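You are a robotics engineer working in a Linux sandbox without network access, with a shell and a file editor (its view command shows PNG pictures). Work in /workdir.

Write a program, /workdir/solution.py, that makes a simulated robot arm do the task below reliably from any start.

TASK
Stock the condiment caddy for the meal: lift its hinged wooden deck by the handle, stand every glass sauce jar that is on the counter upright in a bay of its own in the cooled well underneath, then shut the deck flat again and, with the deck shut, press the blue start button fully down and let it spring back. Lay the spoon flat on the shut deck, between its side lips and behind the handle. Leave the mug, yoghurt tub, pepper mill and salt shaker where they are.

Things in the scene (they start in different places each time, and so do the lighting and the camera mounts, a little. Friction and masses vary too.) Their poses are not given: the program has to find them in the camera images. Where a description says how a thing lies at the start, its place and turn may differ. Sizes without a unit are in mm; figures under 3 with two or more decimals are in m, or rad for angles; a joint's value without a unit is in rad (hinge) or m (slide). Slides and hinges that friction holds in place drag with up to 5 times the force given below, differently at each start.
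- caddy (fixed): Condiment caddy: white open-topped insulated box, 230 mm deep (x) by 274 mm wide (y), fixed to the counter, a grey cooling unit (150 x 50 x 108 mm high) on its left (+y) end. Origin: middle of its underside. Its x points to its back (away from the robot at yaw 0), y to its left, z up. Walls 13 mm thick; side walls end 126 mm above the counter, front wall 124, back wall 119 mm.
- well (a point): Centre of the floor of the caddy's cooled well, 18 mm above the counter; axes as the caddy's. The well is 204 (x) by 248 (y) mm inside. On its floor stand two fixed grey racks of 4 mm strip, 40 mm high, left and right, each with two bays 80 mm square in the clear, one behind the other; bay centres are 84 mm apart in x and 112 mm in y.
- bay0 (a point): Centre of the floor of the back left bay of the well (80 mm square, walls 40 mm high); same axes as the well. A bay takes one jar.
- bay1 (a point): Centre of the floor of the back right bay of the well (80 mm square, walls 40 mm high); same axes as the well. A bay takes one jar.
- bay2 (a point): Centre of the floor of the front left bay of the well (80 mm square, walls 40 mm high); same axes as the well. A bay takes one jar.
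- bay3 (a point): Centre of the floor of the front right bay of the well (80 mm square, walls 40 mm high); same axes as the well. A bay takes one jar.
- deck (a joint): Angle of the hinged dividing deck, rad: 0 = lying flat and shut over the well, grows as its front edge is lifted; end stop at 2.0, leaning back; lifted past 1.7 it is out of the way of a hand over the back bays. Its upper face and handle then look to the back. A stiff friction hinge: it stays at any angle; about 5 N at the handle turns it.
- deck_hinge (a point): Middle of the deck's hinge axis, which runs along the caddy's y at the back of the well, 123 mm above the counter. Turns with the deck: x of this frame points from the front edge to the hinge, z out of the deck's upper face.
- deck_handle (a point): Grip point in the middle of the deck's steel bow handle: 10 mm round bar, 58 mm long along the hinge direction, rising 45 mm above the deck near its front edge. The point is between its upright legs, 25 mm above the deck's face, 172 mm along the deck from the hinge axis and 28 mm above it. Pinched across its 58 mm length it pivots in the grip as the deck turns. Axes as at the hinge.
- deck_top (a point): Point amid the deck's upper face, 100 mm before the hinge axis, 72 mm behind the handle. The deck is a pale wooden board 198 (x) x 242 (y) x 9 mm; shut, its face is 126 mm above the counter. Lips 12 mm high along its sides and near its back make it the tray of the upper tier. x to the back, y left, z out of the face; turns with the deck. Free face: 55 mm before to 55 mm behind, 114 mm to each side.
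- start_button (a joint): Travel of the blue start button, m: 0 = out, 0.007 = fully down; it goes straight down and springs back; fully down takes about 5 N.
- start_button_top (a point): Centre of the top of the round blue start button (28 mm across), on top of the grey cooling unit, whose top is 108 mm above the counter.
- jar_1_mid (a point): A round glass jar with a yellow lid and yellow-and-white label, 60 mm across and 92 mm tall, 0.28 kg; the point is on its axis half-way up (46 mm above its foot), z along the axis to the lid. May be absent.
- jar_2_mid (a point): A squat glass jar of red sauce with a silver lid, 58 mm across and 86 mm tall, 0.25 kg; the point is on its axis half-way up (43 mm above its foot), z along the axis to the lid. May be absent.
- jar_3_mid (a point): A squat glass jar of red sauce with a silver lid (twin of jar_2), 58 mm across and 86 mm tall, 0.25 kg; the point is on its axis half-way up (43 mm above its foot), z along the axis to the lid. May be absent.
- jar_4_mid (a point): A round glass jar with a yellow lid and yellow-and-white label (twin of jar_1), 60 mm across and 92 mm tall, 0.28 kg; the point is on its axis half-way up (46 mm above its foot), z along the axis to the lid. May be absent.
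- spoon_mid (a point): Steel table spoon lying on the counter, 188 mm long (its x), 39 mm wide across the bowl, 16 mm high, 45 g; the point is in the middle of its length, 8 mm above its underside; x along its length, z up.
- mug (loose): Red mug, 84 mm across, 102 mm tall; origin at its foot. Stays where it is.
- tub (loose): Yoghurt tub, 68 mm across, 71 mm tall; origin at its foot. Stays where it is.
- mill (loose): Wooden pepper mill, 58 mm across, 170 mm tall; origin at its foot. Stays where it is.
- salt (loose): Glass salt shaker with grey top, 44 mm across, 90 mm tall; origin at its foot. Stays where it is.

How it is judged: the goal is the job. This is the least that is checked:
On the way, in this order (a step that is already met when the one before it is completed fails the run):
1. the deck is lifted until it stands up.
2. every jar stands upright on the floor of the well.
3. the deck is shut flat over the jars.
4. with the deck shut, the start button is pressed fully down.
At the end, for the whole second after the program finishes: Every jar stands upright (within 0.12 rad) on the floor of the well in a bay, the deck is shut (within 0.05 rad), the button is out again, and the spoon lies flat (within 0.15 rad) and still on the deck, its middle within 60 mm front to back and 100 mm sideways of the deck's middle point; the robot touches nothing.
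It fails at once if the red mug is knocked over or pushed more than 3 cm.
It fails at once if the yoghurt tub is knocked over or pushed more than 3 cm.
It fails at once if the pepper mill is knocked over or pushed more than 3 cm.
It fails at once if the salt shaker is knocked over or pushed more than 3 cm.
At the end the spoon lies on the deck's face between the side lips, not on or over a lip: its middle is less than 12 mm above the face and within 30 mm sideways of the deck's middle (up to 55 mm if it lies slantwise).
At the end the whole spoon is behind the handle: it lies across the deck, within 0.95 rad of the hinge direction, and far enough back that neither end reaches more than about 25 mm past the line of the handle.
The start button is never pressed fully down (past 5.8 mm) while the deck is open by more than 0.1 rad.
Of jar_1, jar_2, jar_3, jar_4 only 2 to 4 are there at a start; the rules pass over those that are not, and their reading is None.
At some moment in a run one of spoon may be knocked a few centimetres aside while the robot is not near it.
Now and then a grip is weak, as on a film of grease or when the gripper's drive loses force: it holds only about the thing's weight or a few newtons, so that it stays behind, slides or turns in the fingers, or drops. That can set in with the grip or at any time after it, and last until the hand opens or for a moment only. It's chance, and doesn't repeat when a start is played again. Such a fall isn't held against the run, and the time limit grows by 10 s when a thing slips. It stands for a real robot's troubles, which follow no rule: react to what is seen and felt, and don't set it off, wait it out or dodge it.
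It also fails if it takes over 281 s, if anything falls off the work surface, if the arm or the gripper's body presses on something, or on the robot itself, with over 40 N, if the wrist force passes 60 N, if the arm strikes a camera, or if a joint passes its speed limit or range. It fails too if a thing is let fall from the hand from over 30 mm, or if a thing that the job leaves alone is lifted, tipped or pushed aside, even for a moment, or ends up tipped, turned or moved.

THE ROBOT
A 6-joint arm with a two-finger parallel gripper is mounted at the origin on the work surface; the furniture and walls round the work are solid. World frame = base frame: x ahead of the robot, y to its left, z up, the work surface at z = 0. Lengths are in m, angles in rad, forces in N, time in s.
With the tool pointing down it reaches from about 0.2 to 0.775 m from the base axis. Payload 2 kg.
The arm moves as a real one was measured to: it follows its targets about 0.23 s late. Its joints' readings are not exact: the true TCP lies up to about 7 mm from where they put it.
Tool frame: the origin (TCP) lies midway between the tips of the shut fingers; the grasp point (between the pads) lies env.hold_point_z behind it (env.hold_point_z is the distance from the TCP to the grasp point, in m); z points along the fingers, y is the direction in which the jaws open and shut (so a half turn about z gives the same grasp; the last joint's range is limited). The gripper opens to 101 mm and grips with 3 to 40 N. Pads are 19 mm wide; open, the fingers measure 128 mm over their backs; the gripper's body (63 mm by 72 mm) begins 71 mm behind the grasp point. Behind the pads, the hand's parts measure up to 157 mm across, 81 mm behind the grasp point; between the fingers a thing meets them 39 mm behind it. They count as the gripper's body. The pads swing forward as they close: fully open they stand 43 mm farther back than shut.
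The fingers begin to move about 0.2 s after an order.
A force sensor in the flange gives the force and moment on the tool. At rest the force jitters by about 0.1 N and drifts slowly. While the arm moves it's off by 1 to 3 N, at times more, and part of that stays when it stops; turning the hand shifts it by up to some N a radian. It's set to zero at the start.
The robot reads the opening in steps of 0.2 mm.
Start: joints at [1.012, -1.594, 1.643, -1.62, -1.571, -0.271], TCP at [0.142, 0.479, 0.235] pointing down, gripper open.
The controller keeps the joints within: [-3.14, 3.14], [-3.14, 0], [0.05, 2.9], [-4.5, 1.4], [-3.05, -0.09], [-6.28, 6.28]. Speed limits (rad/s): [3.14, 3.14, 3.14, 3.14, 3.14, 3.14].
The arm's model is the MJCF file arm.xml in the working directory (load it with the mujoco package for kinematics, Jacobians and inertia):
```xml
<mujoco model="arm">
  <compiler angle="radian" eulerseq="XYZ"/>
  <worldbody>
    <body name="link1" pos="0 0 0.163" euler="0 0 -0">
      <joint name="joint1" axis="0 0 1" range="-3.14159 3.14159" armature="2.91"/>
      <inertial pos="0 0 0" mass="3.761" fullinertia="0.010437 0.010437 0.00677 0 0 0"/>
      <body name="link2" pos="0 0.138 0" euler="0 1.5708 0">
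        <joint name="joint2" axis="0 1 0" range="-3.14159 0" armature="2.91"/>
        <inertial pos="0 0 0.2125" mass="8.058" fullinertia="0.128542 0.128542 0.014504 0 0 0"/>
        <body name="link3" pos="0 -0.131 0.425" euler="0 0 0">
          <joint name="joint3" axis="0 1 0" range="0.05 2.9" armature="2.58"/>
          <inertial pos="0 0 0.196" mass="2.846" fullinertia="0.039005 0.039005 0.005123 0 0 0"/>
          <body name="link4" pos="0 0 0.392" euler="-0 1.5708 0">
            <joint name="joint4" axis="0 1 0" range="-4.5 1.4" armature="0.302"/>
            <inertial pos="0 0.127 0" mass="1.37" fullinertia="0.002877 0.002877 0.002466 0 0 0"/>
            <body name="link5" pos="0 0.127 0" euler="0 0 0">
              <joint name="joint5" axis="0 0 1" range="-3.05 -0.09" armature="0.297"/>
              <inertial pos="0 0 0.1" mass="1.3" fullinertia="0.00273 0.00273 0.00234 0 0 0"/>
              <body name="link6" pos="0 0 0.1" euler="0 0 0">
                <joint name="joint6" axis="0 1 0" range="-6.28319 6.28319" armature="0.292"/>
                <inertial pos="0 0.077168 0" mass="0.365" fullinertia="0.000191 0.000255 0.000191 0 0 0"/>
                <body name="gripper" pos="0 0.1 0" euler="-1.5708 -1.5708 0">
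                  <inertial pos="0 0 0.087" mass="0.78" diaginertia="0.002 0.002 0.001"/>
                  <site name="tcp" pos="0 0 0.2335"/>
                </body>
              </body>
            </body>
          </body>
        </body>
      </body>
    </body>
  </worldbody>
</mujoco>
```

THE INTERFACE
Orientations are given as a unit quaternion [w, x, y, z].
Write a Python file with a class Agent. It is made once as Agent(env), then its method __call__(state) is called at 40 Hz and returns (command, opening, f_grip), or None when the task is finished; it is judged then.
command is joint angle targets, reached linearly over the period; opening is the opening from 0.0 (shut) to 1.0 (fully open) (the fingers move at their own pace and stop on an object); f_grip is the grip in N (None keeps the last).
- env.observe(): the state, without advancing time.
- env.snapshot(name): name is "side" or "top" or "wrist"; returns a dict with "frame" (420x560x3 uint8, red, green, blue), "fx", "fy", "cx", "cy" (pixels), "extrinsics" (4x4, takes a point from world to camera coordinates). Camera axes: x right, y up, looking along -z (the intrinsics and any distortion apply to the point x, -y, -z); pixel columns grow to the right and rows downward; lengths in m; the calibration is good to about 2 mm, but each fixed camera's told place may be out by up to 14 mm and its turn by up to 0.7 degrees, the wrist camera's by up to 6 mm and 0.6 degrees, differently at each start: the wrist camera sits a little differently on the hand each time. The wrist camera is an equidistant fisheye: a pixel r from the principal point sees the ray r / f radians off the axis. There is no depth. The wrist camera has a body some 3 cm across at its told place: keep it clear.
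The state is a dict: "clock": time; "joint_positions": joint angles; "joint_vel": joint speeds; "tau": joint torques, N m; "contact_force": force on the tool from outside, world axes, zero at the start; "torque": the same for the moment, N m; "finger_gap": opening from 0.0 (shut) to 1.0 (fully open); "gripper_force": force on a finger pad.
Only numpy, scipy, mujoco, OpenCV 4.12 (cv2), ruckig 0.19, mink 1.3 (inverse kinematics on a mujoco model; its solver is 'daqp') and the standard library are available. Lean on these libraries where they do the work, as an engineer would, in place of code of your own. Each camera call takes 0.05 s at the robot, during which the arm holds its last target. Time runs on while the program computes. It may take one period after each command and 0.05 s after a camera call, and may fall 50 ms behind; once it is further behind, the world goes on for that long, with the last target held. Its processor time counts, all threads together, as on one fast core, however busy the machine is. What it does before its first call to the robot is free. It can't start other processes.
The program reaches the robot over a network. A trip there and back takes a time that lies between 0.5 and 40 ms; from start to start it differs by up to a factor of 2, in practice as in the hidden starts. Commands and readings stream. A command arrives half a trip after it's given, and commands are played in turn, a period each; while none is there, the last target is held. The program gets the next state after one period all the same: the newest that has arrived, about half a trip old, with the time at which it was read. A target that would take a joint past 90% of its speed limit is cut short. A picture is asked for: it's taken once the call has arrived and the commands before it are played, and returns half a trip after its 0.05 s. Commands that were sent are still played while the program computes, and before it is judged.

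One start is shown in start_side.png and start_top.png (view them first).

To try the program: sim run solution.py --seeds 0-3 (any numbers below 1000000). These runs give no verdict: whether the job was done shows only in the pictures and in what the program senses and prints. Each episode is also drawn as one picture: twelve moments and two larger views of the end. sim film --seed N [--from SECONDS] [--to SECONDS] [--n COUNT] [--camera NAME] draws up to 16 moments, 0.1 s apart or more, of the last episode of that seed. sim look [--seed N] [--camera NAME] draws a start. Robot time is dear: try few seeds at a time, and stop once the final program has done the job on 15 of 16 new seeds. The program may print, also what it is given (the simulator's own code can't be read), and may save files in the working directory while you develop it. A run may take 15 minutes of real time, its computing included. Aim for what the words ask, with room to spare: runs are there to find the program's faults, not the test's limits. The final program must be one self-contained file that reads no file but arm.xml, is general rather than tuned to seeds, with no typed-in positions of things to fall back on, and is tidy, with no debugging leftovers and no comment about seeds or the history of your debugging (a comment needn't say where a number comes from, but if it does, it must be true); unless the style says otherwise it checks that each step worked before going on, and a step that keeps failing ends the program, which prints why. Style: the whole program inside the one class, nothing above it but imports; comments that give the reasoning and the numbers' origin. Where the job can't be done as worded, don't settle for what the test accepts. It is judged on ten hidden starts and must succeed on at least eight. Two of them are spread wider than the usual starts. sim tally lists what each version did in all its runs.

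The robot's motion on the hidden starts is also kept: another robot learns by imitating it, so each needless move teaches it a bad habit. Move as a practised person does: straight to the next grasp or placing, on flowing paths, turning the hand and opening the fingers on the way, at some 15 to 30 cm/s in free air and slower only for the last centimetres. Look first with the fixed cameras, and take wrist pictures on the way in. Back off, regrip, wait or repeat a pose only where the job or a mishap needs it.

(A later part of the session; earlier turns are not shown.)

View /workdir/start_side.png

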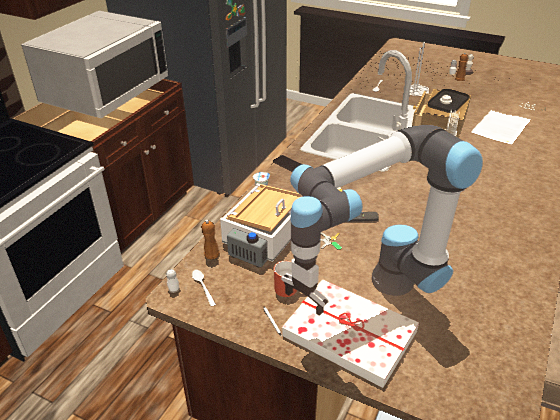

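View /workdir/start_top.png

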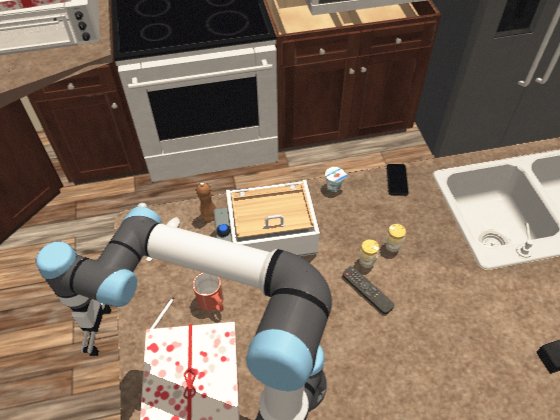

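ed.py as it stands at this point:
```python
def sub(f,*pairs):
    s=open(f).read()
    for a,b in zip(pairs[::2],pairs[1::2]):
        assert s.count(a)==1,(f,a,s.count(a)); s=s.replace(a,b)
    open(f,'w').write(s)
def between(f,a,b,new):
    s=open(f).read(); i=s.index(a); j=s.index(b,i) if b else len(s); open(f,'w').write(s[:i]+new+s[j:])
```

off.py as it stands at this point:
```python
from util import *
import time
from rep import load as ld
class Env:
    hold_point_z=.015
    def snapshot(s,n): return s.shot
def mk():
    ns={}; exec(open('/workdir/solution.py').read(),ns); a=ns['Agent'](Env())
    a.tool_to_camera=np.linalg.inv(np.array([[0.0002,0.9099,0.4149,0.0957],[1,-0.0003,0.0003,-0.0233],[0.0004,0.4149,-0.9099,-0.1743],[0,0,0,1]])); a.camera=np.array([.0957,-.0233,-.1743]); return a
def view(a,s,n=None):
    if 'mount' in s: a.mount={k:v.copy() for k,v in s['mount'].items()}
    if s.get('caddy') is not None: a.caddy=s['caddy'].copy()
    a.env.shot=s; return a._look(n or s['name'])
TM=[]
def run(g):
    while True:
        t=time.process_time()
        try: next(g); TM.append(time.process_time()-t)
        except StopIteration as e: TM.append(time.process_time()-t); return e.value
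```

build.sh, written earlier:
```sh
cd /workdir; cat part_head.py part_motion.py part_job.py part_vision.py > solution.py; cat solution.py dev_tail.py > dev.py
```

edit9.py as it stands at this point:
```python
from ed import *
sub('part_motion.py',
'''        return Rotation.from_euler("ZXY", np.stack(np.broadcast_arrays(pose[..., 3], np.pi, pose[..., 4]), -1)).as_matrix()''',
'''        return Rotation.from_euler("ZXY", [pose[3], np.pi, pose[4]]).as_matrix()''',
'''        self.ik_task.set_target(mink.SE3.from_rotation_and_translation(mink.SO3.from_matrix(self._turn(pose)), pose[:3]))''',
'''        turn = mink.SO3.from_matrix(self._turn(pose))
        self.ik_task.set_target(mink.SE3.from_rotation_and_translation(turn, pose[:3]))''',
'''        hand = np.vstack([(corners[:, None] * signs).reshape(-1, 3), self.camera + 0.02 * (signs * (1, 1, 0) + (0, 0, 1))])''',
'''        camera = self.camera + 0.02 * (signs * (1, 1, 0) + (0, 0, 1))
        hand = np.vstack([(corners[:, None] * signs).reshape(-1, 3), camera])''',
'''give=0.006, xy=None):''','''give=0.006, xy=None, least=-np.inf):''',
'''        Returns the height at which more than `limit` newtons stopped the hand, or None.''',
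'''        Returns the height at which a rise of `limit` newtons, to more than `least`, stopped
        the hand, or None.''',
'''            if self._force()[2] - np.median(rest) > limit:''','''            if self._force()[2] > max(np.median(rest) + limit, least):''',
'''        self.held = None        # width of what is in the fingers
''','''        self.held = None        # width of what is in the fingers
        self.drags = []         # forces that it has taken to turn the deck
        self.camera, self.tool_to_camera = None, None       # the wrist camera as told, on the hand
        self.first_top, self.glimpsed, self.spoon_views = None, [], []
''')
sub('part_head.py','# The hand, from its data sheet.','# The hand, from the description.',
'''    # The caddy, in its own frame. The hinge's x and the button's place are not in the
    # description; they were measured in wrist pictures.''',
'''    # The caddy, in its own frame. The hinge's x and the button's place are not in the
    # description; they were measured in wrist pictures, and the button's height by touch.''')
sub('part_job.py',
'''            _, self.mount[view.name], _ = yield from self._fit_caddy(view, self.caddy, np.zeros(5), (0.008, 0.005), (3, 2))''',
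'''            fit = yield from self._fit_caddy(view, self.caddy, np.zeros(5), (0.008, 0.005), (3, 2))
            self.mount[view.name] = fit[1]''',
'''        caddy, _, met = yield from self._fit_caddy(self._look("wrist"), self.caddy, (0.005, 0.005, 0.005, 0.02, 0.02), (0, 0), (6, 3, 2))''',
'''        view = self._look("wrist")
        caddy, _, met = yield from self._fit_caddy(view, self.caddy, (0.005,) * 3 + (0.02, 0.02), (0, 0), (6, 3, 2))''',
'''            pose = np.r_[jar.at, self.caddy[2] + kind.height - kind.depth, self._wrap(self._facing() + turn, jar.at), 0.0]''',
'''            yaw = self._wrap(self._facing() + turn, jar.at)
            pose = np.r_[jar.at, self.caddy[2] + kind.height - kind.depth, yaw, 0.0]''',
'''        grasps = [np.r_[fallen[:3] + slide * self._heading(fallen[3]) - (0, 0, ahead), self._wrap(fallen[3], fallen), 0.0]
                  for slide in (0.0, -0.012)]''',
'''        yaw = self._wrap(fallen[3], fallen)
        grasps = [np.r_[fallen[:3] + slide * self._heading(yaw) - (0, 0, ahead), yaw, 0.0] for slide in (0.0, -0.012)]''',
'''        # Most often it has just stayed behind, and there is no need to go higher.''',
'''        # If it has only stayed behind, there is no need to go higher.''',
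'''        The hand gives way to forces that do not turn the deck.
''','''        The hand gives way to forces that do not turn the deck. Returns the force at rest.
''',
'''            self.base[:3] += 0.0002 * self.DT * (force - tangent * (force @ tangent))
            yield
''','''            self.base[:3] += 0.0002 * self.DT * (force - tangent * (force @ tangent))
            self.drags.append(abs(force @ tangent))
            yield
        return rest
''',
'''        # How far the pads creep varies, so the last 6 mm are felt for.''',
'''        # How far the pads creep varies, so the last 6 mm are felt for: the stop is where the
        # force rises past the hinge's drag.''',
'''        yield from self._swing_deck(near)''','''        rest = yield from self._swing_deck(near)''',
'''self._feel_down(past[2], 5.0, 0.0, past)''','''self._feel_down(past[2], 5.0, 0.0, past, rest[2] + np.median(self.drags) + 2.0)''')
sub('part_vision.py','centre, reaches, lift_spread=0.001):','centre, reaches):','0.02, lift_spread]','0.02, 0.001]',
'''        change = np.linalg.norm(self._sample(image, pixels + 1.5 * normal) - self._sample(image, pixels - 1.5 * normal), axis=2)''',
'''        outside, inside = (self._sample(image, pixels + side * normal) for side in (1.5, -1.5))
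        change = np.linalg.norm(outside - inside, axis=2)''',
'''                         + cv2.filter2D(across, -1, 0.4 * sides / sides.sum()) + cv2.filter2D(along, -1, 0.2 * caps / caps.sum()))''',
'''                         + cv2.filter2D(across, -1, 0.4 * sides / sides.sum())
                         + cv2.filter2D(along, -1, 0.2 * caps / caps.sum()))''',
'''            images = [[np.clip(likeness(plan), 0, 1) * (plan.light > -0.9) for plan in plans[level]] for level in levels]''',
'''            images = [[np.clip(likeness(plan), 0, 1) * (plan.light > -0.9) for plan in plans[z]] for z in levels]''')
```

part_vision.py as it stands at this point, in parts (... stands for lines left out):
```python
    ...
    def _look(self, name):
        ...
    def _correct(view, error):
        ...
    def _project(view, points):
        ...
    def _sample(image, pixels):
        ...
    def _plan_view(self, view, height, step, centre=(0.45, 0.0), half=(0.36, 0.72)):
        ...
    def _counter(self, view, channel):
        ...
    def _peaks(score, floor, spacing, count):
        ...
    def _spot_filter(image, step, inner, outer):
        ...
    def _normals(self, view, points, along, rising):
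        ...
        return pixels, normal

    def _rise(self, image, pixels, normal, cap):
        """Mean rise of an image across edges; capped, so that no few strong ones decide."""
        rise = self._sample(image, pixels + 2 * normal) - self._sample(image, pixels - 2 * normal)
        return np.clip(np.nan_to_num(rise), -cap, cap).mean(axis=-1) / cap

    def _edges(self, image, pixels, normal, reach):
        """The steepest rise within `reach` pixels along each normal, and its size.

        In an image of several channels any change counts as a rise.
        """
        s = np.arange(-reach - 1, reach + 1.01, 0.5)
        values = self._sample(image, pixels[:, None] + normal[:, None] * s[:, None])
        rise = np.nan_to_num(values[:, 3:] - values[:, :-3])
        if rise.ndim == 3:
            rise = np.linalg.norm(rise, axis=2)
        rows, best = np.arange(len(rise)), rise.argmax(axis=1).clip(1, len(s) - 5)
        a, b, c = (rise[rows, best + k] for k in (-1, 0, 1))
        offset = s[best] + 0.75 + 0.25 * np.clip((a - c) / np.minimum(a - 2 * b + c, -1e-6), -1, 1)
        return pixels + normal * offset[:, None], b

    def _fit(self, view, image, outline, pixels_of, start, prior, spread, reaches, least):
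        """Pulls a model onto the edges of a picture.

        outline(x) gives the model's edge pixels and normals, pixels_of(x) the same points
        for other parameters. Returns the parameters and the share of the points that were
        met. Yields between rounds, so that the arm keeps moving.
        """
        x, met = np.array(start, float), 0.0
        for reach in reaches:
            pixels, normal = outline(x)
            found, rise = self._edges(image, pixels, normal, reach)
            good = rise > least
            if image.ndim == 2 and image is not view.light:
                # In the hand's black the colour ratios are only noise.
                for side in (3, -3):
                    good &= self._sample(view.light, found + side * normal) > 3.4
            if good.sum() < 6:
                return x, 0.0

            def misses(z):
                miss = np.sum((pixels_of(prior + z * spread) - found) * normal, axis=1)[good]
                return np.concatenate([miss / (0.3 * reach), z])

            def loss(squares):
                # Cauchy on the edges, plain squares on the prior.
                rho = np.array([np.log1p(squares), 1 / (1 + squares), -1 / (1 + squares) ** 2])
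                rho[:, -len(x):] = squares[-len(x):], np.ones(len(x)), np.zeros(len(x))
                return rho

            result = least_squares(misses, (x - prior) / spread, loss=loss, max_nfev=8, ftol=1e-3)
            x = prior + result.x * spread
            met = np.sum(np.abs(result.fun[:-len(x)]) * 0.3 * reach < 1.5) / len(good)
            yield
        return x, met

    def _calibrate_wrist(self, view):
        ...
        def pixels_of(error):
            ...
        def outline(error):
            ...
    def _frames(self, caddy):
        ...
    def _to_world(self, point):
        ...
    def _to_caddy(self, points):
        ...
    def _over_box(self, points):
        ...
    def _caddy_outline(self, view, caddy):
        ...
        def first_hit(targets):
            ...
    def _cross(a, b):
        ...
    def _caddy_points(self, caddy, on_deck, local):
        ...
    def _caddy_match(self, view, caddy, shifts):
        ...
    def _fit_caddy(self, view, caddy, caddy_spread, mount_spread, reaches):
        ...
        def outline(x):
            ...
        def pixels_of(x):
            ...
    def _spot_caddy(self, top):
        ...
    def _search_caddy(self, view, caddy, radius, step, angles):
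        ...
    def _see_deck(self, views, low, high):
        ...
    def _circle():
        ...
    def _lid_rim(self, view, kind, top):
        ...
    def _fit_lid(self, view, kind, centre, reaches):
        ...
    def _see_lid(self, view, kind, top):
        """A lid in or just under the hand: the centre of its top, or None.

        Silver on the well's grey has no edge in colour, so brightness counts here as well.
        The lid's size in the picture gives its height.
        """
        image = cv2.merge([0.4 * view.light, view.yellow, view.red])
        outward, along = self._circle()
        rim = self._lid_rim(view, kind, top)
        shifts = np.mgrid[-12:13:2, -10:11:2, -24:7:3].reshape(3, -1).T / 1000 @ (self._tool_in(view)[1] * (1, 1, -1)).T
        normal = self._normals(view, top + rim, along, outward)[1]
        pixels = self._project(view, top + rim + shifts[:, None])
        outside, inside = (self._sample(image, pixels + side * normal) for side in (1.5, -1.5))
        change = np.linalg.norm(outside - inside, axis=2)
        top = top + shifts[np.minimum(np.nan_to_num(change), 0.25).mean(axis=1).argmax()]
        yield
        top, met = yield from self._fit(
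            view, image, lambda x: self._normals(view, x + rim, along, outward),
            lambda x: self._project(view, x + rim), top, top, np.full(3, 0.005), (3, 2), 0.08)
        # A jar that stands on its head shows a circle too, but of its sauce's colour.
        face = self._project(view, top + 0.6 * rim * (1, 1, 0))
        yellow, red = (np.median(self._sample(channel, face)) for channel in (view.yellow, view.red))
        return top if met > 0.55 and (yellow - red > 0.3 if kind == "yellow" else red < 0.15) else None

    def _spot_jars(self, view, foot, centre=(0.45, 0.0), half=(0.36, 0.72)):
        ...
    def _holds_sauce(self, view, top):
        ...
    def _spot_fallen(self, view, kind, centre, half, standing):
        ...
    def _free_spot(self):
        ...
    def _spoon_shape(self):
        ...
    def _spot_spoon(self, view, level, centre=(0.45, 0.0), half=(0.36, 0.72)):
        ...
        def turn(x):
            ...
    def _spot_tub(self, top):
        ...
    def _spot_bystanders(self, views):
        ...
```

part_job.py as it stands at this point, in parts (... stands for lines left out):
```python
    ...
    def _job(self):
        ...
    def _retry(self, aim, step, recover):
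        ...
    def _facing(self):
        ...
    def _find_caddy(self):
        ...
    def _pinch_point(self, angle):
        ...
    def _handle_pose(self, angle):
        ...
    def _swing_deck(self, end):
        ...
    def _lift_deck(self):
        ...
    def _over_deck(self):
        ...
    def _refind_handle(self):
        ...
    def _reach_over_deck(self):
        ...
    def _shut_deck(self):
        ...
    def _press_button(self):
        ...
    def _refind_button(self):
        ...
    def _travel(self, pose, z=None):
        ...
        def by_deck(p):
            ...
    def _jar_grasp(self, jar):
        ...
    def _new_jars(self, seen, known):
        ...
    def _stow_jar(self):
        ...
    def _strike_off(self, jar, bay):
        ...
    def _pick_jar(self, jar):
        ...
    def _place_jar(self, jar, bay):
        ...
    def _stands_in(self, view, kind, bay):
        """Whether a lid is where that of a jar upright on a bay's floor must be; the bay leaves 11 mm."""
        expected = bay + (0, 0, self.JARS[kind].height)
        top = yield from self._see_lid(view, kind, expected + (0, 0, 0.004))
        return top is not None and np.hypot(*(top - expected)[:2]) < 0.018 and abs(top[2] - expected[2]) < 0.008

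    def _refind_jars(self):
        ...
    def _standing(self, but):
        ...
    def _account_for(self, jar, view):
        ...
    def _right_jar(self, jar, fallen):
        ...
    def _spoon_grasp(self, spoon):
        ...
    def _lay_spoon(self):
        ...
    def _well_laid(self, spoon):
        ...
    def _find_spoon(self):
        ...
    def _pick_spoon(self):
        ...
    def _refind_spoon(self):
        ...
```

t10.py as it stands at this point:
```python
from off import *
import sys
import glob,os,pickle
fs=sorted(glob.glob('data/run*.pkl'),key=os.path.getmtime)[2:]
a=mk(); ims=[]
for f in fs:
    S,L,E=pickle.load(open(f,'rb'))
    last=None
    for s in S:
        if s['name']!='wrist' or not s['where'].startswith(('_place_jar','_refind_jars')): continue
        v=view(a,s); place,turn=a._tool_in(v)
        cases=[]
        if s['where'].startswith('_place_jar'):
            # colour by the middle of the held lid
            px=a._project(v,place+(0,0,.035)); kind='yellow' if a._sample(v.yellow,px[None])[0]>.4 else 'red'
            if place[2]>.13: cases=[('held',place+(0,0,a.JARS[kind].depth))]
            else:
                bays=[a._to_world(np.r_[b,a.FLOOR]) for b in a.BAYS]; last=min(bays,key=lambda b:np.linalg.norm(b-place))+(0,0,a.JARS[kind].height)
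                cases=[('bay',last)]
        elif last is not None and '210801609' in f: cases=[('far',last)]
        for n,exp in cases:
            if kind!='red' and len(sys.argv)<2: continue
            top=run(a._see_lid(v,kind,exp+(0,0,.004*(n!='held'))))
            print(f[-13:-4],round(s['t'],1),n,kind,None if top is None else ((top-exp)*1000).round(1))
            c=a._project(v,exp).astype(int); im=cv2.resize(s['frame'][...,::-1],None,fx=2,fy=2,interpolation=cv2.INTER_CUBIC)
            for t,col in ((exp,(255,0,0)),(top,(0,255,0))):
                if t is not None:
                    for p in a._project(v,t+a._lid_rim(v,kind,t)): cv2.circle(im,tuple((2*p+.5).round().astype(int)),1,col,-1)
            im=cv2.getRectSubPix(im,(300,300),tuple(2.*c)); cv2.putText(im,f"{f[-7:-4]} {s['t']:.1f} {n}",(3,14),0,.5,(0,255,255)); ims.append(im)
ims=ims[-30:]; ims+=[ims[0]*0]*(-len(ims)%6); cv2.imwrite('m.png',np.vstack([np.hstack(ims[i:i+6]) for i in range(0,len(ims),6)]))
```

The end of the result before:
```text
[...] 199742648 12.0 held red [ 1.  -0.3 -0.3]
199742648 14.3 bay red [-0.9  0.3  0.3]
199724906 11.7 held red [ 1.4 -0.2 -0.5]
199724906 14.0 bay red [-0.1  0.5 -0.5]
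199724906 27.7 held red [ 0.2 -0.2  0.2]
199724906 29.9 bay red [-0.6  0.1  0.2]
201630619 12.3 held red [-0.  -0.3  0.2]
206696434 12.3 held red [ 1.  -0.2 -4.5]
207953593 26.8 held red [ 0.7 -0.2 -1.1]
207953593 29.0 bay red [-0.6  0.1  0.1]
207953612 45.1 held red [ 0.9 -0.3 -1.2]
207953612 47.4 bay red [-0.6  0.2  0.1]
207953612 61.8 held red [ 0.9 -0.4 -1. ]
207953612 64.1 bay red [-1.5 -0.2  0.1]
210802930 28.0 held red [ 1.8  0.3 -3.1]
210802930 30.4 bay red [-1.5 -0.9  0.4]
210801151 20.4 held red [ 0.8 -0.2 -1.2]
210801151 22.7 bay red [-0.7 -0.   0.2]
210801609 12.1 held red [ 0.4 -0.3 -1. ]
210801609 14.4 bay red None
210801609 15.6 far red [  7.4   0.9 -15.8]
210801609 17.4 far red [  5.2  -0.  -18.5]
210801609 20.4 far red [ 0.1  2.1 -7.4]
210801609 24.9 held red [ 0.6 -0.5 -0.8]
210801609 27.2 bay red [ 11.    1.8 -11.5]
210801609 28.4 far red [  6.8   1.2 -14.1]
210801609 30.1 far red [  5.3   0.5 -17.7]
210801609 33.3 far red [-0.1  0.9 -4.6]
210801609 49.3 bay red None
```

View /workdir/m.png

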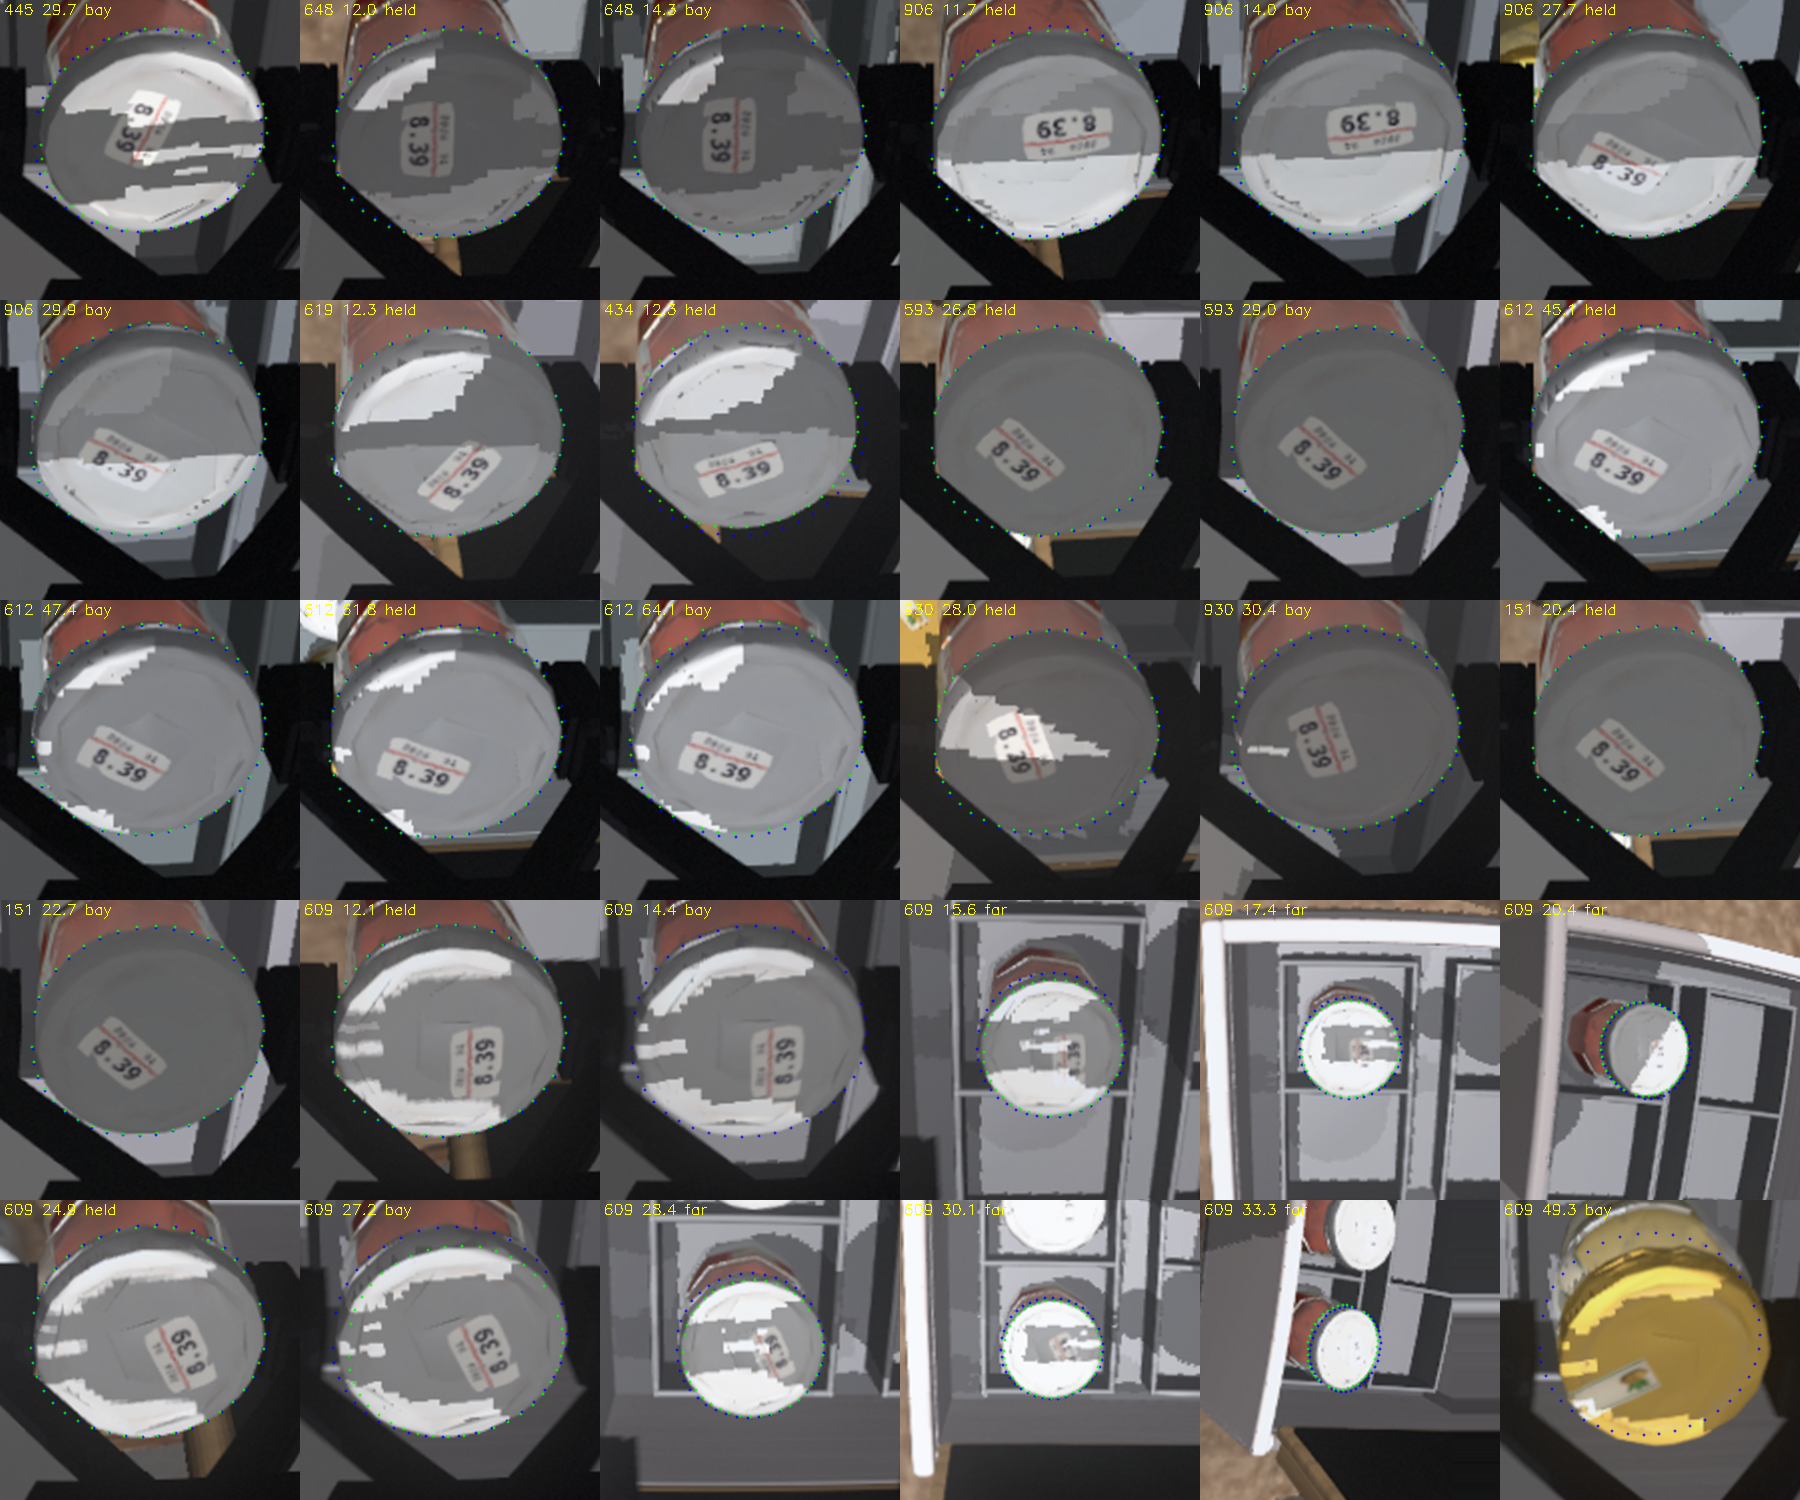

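```bash
cd /workdir && cat > edit10.py <<'E'
from ed import *
sub('part_vision.py',
'''        rim = self._lid_rim(view, kind, top)
        shifts = np.mgrid[-12''','''        rim = self._lid_rim(view, kind, top)
        # Where light falls on the top, its near edge shows too and must not pass for the skirt's foot.
        near = rim[:, 2] < -0.005
        rim = np.vstack([rim, rim[near] * (0.97, 0.97, 0.15)])
        outward, along = (np.vstack([a, a[near]]) for a in (outward, along))
        shifts = np.mgrid[-12''',
'''        return top if met > 0.55 and (yellow - red > 0.3 if kind == "yellow" else red < 0.15) else None''',
'''        coloured = yellow - red > 0.3 if kind == "yellow" else red < 0.15
        return top if met * len(rim) > 0.55 * len(near) and coloured else None''')
sub('part_job.py','''        return top is not None and np.hypot(*(top - expected)[:2]) < 0.018 and abs(top[2] - expected[2]) < 0.008''',
'''        if top is None:
            return False
        # Its height comes from its size, which is good to some 7 % of its distance.
        miss = top - expected
        return np.hypot(*miss[:2]) < 0.018 and abs(miss[2]) < 0.07 * np.linalg.norm(view.eye - top)''')
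E
python edit10.py; sh build.sh; sed -i "s/kind='yellow' if a._sample(v.yellow,px\[None\])\[0\]>.4/kind='yellow' if np.median(a._sample(v.yellow,px[None]+np.mgrid[-20:21:5,-20:21:5].reshape(2,-1).T))>.4/" t10.py; python t10.py all
```

View /workdir/m.png

```text
199246232 12.1 held red None
199246232 14.4 bay red [-9.7 -2.9  9.9]
199246232 19.6 held yellow [-0.8 -0.7  2.1]
199246232 21.8 bay yellow [0.1 0.6 1. ]
199247680 12.2 held yellow [-0.5 -0.3  1.7]
199247680 14.4 bay yellow [0.6 0.6 0.9]
199247680 19.8 held red [ 2.3 -0.  -2.9]
199247680 22.1 bay red [ 0.3  0.5 -1.3]
199246299 12.1 held yellow [-0.2 -0.4  1.5]
199246299 14.2 bay yellow [ 1.3  0.7 -0.2]
199246299 19.5 held red [ 2.7  0.7 -2.7]
199246299 21.7 bay red [ 1.3  0.7 -2.1]
199246445 12.1 held yellow [ 2.1 -0.4 -0.3]
199246445 14.3 bay yellow [ 1.8  1.  -0.9]
199246445 19.4 held red [ 1.3 -0.2 -0.7]
199246445 21.6 bay red [ 2.1  1.1 -2.2]
199246445 27.4 held red [ 2.3 -0.1 -1.5]
199246445 29.7 bay red [ 1.9  1.8 -2.2]
199246445 35.9 held yellow [ 1.8 -0.2 -0.7]
199246445 38.0 bay yellow [ 1.6  0.9 -0.3]
199742648 12.0 held red [ 1.  -0.3 -0.3]
199742648 14.3 bay red [-0.9  0.3  0.4]
199742648 19.8 held yellow [-0.1  0.  -0. ]
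199742648 22.0 bay yellow [ 0.4 -0.2  0.5]
199724906 11.7 held red [ 3.5  0.2 -2.4]
199724906 14.0 bay red [-3.7  1.3  6.2]
199724906 19.3 held yellow [ 1.2  0.1 -1. ]
199724906 21.5 bay yellow [ 0.6  0.7 -0.2]
199724906 27.7 held red [ 0.4 -0.1 -0.1]
199724906 29.9 bay red [-0.4  0.2 -0.1]
201204922 11.7 held yellow [ 2.   1.5 -1.8]
201630619 12.3 held red [ 0.3 -0.4  0.1]
206696434 12.3 held red [ 1.5 -0.1 -4.9]
207953593 26.8 held red [ 0.8 -0.2 -1.1]
207953593 29.0 bay red [-9.3 -2.8  9.5]
207953593 34.3 held yellow [-0.5 -0.4  1.5]
207953593 36.5 bay yellow [-0.   0.4  1. ]
207953612 45.1 held red [ 1.2 -0.3 -1.4]
207953612 47.4 bay red [ 0.8  0.5 -1. ]
207953612 53.2 held yellow [ 1.4  0.  -0. ]
207953612 55.4 bay yellow [ 1.6  0.5 -0.4]
207953612 61.8 held red [ 1.1 -0.4 -1. ]
207953612 64.1 bay red [-0.5  0.2 -0.7]
207953612 71.7 held yellow [ 1.8 -0.2 -1.3]
207953612 73.8 bay yellow [-0.3  0.3  0.2]
210802930 12.4 held yellow [0.5 0.2 0.2]
210802930 14.8 bay yellow [0.1 1.  0. ]
210802930 19.9 held yellow [ 0.  -0.4  0.9]
210802930 22.1 bay yellow [0.1 0.4 1.2]
210802930 28.0 held red [ 2.   0.5 -3.4]
210802930 30.4 bay red [-1.4 -0.8  0.3]
210801151 20.4 held red [ 0.7 -0.2 -1. ]
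210801151 22.7 bay red [-9.6 -3.2  9.8]
210801151 27.9 held yellow [-0.4 -0.3  1.3]
210801151 30.1 bay yellow [-0.2  0.4  1.1]
210801609 12.1 held red [ 2.2 -0.1 -2.7]
210801609 14.4 bay red [-0.  -0.2 -0.3]
210801609 15.6 far red [ 1.6  0.3 -5.5]
210801609 17.4 far red [  2.3  -0.1 -11.4]
210801609 20.4 far red [ 0.4  2.7 -8.1]
210801609 24.9 held red [ 2.4 -0.1 -2.6]
210801609 27.2 bay red [ 1.6  0.8 -2.1]
210801609 28.4 far red [ 1.3  0.6 -4.3]
210801609 30.1 far red [ 1.5  0.3 -7.5]
210801609 33.3 far red [ 1.6  5.4 -9.6]
210801609 38.1 held yellow [ 1.6 -0.2 -0.9]
210801609 40.3 bay yellow [0.3 0.7 0. ]
210801609 47.2 held yellow [-0.2 -0.2  0.8]
210801609 49.3 bay yellow [-0.1  3.1  0.8]
```

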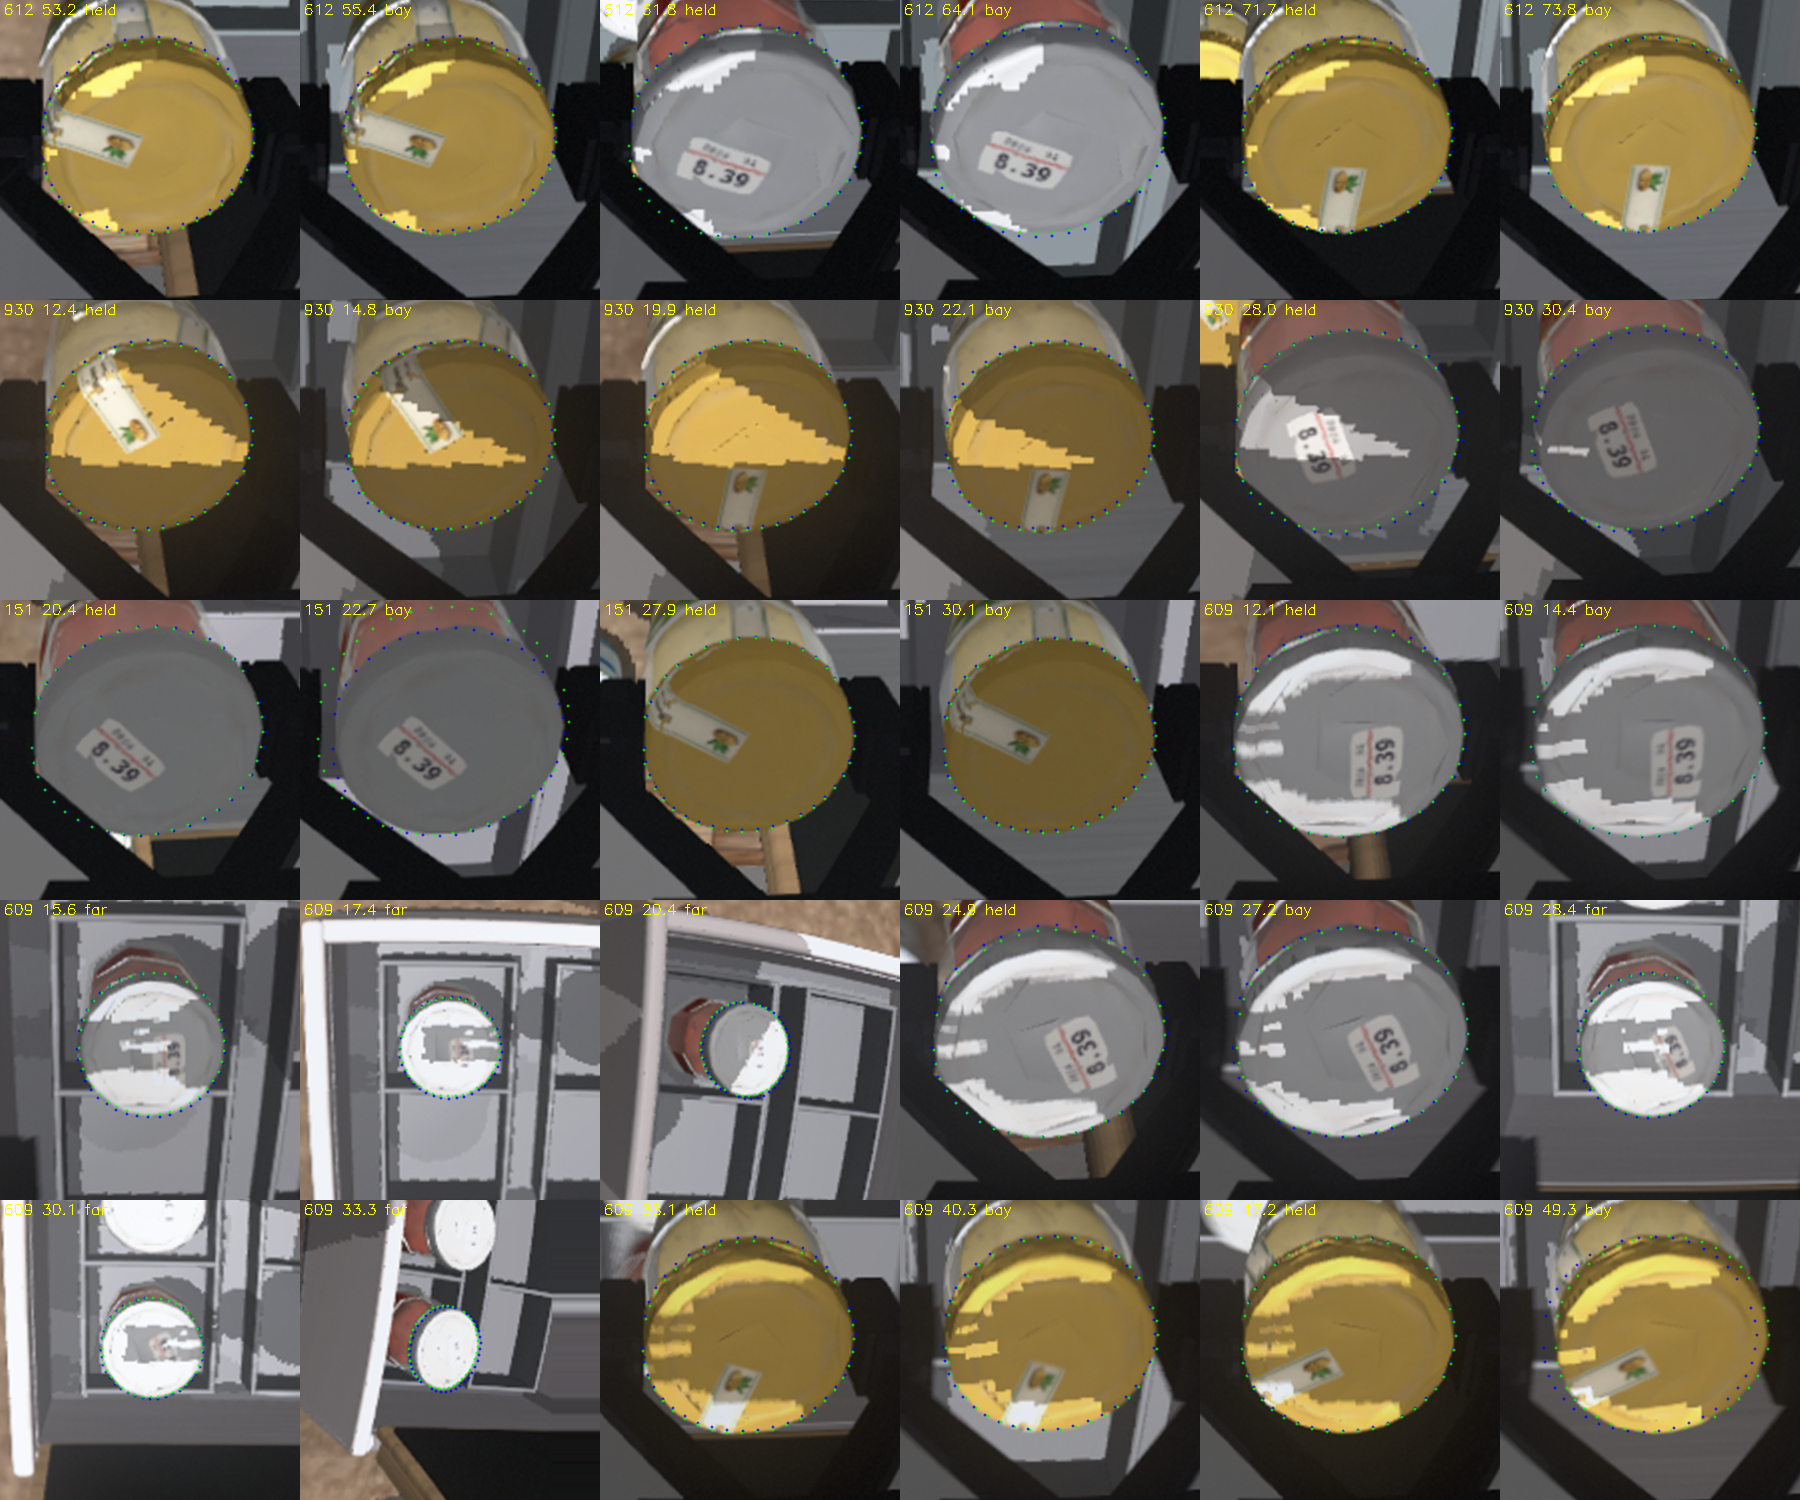

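```bash
cd /workdir && cat > edit11.py <<'E'
from ed import *
sub('part_vision.py',
'''        # Where light falls on the top, its near edge shows too and must not pass for the skirt's foot.
        near = rim[:, 2] < -0.005
        rim = np.vstack([rim, rim[near] * (0.97, 0.97, 0.15)])
        outward, along = (np.vstack([a, a[near]]) for a in (outward, along))
''','''        # The skirt's foot goes by colour alone, or the edge of a lit top would pass for it.
        weights = np.where(rim[:, 2:] < -0.005, (0, 1, 1), (0.4, 1, 1))
''',
'cv2.merge([0.4 * view.light, view.yellow, view.red])','cv2.merge([view.light, view.yellow, view.red])',
'np.linalg.norm(outside - inside, axis=2)','np.linalg.norm((outside - inside) * weights, axis=2)',
'np.full(3, 0.005), (3, 2), 0.08)','np.full(3, 0.005), (3, 2), 0.08, weights)',
'met * len(rim) > 0.55 * len(near) and coloured','met > 0.55 and coloured',
'def _edges(self, image, pixels, normal, reach):','def _edges(self, image, pixels, normal, reach, weights):',
'In an image of several channels any change counts as a rise.','In an image of several channels any change counts as a rise, with weights for each point.',
'''        if rise.ndim == 3:
            rise = np.linalg.norm(rise, axis=2)''','''        if weights is not None:
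            rise = np.linalg.norm(rise * weights[:, None], axis=2)''',
'spread, reaches, least):','spread, reaches, least, weights=None):',
'self._edges(image, pixels, normal, reach)','self._edges(image, pixels, normal, reach, weights)')
E
python edit11.py; sh build.sh; python t10.py all
```

```text
199246232 12.1 held red None
199246232 14.4 bay red [-0.5  0.1 -0.1]
199246232 19.6 held yellow [-0.2 -0.4  1.3]
199246232 21.8 bay yellow [0.3 0.7 0.8]
199247680 12.2 held yellow [-0.8 -0.3  2. ]
199247680 14.4 bay yellow [0.8 0.3 0.5]
199247680 19.8 held red [ 0.4 -0.4 -1. ]
199247680 22.1 bay red None
199246299 12.1 held yellow [-0.4 -0.4  1.7]
199246299 14.2 bay yellow [0.4 0.5 0.8]
199246299 19.5 held red [ 1.3 -0.3 -0.9]
199246299 21.7 bay red [-0.5  0.4 -0.4]
199246445 12.1 held yellow [ 0.7 -0.4  0.8]
199246445 14.3 bay yellow [-0.   0.6  0.8]
199246445 19.4 held red [ 0.5 -0.2 -0.3]
199246445 21.6 bay red [-0.8  0.   0.9]
199246445 27.4 held red [ 0.4 -0.2  0.1]
199246445 29.7 bay red [-0.3  1.4 -0. ]
199246445 35.9 held yellow [-0.2 -0.3  1.2]
199246445 38.0 bay yellow [-0.3  0.6  1.5]
199742648 12.0 held red [ 0.8 -0.4 -0.1]
199742648 14.3 bay red [-0.8  0.1  0.2]
199742648 19.8 held yellow [-0.4 -0.1  0.3]
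199742648 22.0 bay yellow [ 0.3 -0.2  0.6]
199724906 11.7 held red [ 1.3 -0.5 -0.2]
199724906 14.0 bay red [-0.1  0.4 -0.5]
199724906 19.3 held yellow [-0.2 -0.4  0.6]
199724906 21.5 bay yellow [-0.5  0.3  1. ]
199724906 27.7 held red [ 0.2 -0.3  0.2]
199724906 29.9 bay red [-0.5 -0.1  0.2]
201204922 11.7 held yellow [ 0.6  0.3 -0.1]
201630619 12.3 held red [ 0.2 -0.5  0.1]
206696434 12.3 held red [ 1.4 -0.1 -4.9]
207953593 26.8 held red [ 0.8 -0.4 -0.9]
207953593 29.0 bay red [-0.5  0.   0. ]
207953593 34.3 held yellow [-0.4 -0.4  1.4]
207953593 36.5 bay yellow [0.1 0.5 0.7]
207953612 45.1 held red [ 1.  -0.4 -1.3]
207953612 47.4 bay red None
207953612 53.2 held yellow [ 0.1 -0.1  1.3]
207953612 55.4 bay yellow [0.1 0.2 1.1]
207953612 61.8 held red [ 0.9 -0.4 -0.9]
207953612 64.1 bay red None
207953612 71.7 held yellow [ 0.  -0.4  0.5]
207953612 73.8 bay yellow [-1.7  0.1  1.5]
210802930 12.4 held yellow [-0.  -0.2  0.7]
210802930 14.8 bay yellow [-0.   0.9  0.1]
210802930 19.9 held yellow [-0.  -0.4  0.9]
210802930 22.1 bay yellow [0.2 0.5 1.1]
210802930 28.0 held red None
210802930 30.4 bay red [-1.3 -0.9  0.3]
210801151 20.4 held red [ 1.1 -0.1 -1.5]
210801151 22.7 bay red [-0.5 -0.1  0.1]
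210801151 27.9 held yellow [-0.4 -0.4  1.3]
210801151 30.1 bay yellow [0.  0.5 0.8]
210801609 12.1 held red [ 0.4 -0.4 -1. ]
210801609 14.4 bay red [-0.7 -0.5  0.4]
210801609 15.6 far red [ 0.6  0.3 -3.9]
210801609 17.4 far red [ 0.6  0.3 -6.3]
210801609 20.4 far red [-0.2  1.5 -6.1]
210801609 24.9 held red [ 0.7 -0.5 -0.8]
210801609 27.2 bay red [-0.1  0.4 -0.4]
210801609 28.4 far red [ 0.5  0.5 -2.7]
210801609 30.1 far red [ 0.1  0.2 -3.1]
210801609 33.3 far red [-0.2  1.2 -4.9]
210801609 38.1 held yellow [ 0.2 -0.3  0.4]
210801609 40.3 bay yellow [-0.4  0.5  0.7]
210801609 47.2 held yellow [-1.  -0.1  1.5]
210801609 49.3 bay yellow [-1.1  2.8  1.8]
```

```bash
cd /workdir && cat > t11.py <<'E'
from off import *
import sys,glob,os,pickle
fs=sorted(glob.glob('data/run*.pkl'),key=os.path.getmtime)[2:]
a=mk(); M=[]; f0=a._fit
def f1(*x,**k):
    r=yield from f0(*x,**k); M.append(r); return r
a._fit=f1; pos=[]; neg=[]
for f in fs:
    S,L,E=pickle.load(open(f,'rb'))
    for s in S:
        if s['name']!='wrist' or not s['where'].startswith(('_place_jar','_refind_jars')): continue
        v=view(a,s); place,turn=a._tool_in(v); bays=[a._to_world(np.r_[b,a.FLOOR]) for b in a.BAYS]
        if s['where'].startswith('_place_jar'):
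            px=a._project(v,place+(0,0,.035)); kind='yellow' if np.median(a._sample(v.yellow,px[None]+np.mgrid[-20:21:5,-20:21:5].reshape(2,-1).T))>.4 else 'red'
            exp=place+(0,0,a.JARS[kind].depth) if place[2]>.13 else min(bays,key=lambda b:np.linalg.norm(b-place))+(0,0,a.JARS[kind].height+.004)
            run(a._see_lid(v,kind,exp)); pos.append((round(M[-1][1],2),kind[0]))
        else:
            print(f[-13:-4],round(s['t'],1),[(k[0],int(run(a._stands_in(v,k,b))),round(float(M[-1][1]),2)) for k in ('red','yellow') for b in bays])
print([(float(m),k) for m,k in sorted(pos)])
E
python t11.py
```

```text
205857603 13.8 [('r', 0, 0.23), ('r', 0, 0.23), ('r', 0, 0.3), ('r', 0, 0.33), ('y', 0, 0.23), ('y', 0, 0.25), ('y', 0, 0.28), ('y', 0, 0.35)]
205857603 15.4 [('r', 0, 0.23), ('r', 0, 0.28), ('r', 0, 0.3), ('r', 0, 0.3), ('y', 0, 0.28), ('y', 0, 0.28), ('y', 0, 0.33), ('y', 0, 0.3)]
205857603 40.9 [('r', 0, 0.0), ('r', 0, 0.0), ('r', 0, 0.0), ('r', 0, 0.0), ('y', 0, 0.0), ('y', 0, 0.0), ('y', 0, 0.0), ('y', 0, 0.0)]
205857603 43.5 [('r', 0, 0.0), ('r', 0, 0.45), ('r', 0, 0.42), ('r', 0, 0.23), ('y', 0, 0.1), ('y', 0, 0.7), ('y', 0, 0.45), ('y', 0, 0.4)]
205857603 49.5 [('r', 0, 0.35), ('r', 0, 0.3), ('r', 0, 0.28), ('r', 0, 0.23), ('y', 0, 0.38), ('y', 0, 0.28), ('y', 0, 0.3), ('y', 0, 0.25)]
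205857603 55.7 [('r', 0, 0.15), ('r', 0, 0.5), ('r', 0, 0.42), ('r', 0, 0.3), ('y', 0, 0.12), ('y', 0, 0.55), ('y', 0, 0.53), ('y', 0, 0.4)]
206696434 15.0 [('r', 1, 0.7), ('r', 0, 0.25), ('r', 0, 0.25), ('r', 0, 0.25), ('y', 0, 0.68), ('y', 0, 0.25), ('y', 0, 0.23), ('y', 0, 0.25)]
206696434 16.7 [('r', 1, 0.72), ('r', 0, 0.3), ('r', 0, 0.33), ('r', 0, 0.3), ('y', 0, 0.65), ('y', 0, 0.3), ('y', 0, 0.33), ('y', 0, 0.3)]
206696434 20.9 [('r', 1, 0.57), ('r', 0, 0.35), ('r', 0, 0.38), ('r', 0, 0.35), ('y', 0, 0.57), ('y', 0, 0.35), ('y', 0, 0.33), ('y', 0, 0.35)]
206696434 25.7 [('r', 1, 0.82), ('r', 0, 0.2), ('r', 0, 0.3), ('r', 0, 0.35), ('y', 0, 0.82), ('y', 0, 0.17), ('y', 0, 0.3), ('y', 0, 0.25)]
207953593 17.3 [('r', 0, 0.35), ('r', 0, 0.35), ('r', 0, 0.2), ('r', 0, 0.4), ('y', 0, 0.35), ('y', 0, 0.33), ('y', 0, 0.17), ('y', 0, 0.3)]
207953593 18.8 [('r', 0, 0.33), ('r', 0, 0.35), ('r', 0, 0.28), ('r', 0, 0.3), ('y', 0, 0.33), ('y', 0, 0.33), ('y', 0, 0.33), ('y', 0, 0.35)]
207953593 22.0 [('r', 0, 0.3), ('r', 0, 0.28), ('r', 0, 0.3), ('r', 0, 0.28), ('y', 0, 0.3), ('y', 0, 0.28), ('y', 0, 0.3), ('y', 0, 0.3)]
207953612 17.9 [('r', 0, 0.35), ('r', 0, 0.38), ('r', 0, 0.28), ('r', 0, 0.3), ('y', 0, 0.33), ('y', 0, 0.35), ('y', 0, 0.3), ('y', 0, 0.35)]
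207953612 19.5 [('r', 0, 0.35), ('r', 0, 0.3), ('r', 0, 0.33), ('r', 0, 0.3), ('y', 0, 0.38), ('y', 0, 0.33), ('y', 0, 0.3), ('y', 0, 0.3)]
210801151 16.9 [('r', 0, 0.35), ('r', 0, 0.33), ('r', 0, 0.0), ('r', 0, 0.23), ('y', 0, 0.28), ('y', 0, 0.23), ('y', 0, 0.0), ('y', 0, 0.2)]
210801609 15.6 [('r', 1, 0.82), ('r', 0, 0.23), ('r', 0, 0.25), ('r', 0, 0.25), ('y', 0, 0.82), ('y', 0, 0.28), ('y', 0, 0.25), ('y', 0, 0.33)]
210801609 17.4 [('r', 1, 0.72), ('r', 0, 0.35), ('r', 0, 0.28), ('r', 0, 0.33), ('y', 0, 0.7), ('y', 0, 0.23), ('y', 0, 0.33), ('y', 0, 0.3)]
210801609 20.4 [('r', 1, 0.78), ('r', 0, 0.35), ('r', 0, 0.33), ('r', 0, 0.3), ('y', 0, 0.78), ('y', 0, 0.35), ('y', 0, 0.28), ('y', 0, 0.3)]
210801609 28.4 [('r', 1, 0.9), ('r', 1, 0.8), ('r', 0, 0.23), ('r', 0, 0.28), ('y', 0, 0.9), ('y', 0, 0.82), ('y', 0, 0.23), ('y', 0, 0.25)]
210801609 30.1 [('r', 1, 0.8), ('r', 1, 0.72), ('r', 0, 0.25), ('r', 0, 0.3), ('y', 0, 0.8), ('y', 0, 0.72), ('y', 0, 0.28), ('y', 0, 0.3)]
210801609 33.3 [('r', 1, 0.78), ('r', 1, 0.78), ('r', 0, 0.0), ('r', 0, 0.33), ('y', 0, 0.8), ('y', 0, 0.8), ('y', 0, 0.0), ('y', 0, 0.35)]
[(0.5, 'r'), (0.5, 'r'), (0.52, 'r'), (0.52, 'r'), (0.55, 'r'), (0.57, 'r'), (0.57, 'r'), (0.6, 'r'), (0.62, 'r'), (0.65, 'r'), (0.65, 'r'), (0.65, 'r'), (0.65, 'r'), (0.65, 'r'), (0.68, 'r'), (0.68, 'r'), (0.68, 'r'), (0.68, 'r'), (0.68, 'r'), (0.7, 'r'), (0.7, 'r'), (0.7, 'r'), (0.7, 'r'), (0.7, 'r'), (0.7, 'r'), (0.72, 'r'), (0.72, 'r'), (0.75, 'r'), (0.75, 'r'), (0.75, 'r'), (0.78, 'y'), (0.8, 'r'), (0.8, 'r'), (0.85, 'y'), (0.88, 'y'), (0.88, 'y'), (0.88, 'y'), (0.88, 'y'), (0.88, 'y'), (0.88, 'y'), (0.9, 'y'), (0.9, 'y'), (0.9, 'y'), (0.9, 'y'), (0.9, 'y'), (0.9, 'y'), (0.92, 'y'), (0.92, 'y'), (0.92, 'y'), (0.92, 'y'), (0.95, 'y'), (0.95, 'y'), (0.95, 'y'), (0.95, 'y'), (0.95, 'y'), (0.95, 'y'), (0.95, 'y'), (0.98, 'y'), (0.98, 'y'), (0.98, 'y'), (1.0, 'y'), (1.0, 'y'), (1.0, 'y')]
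```

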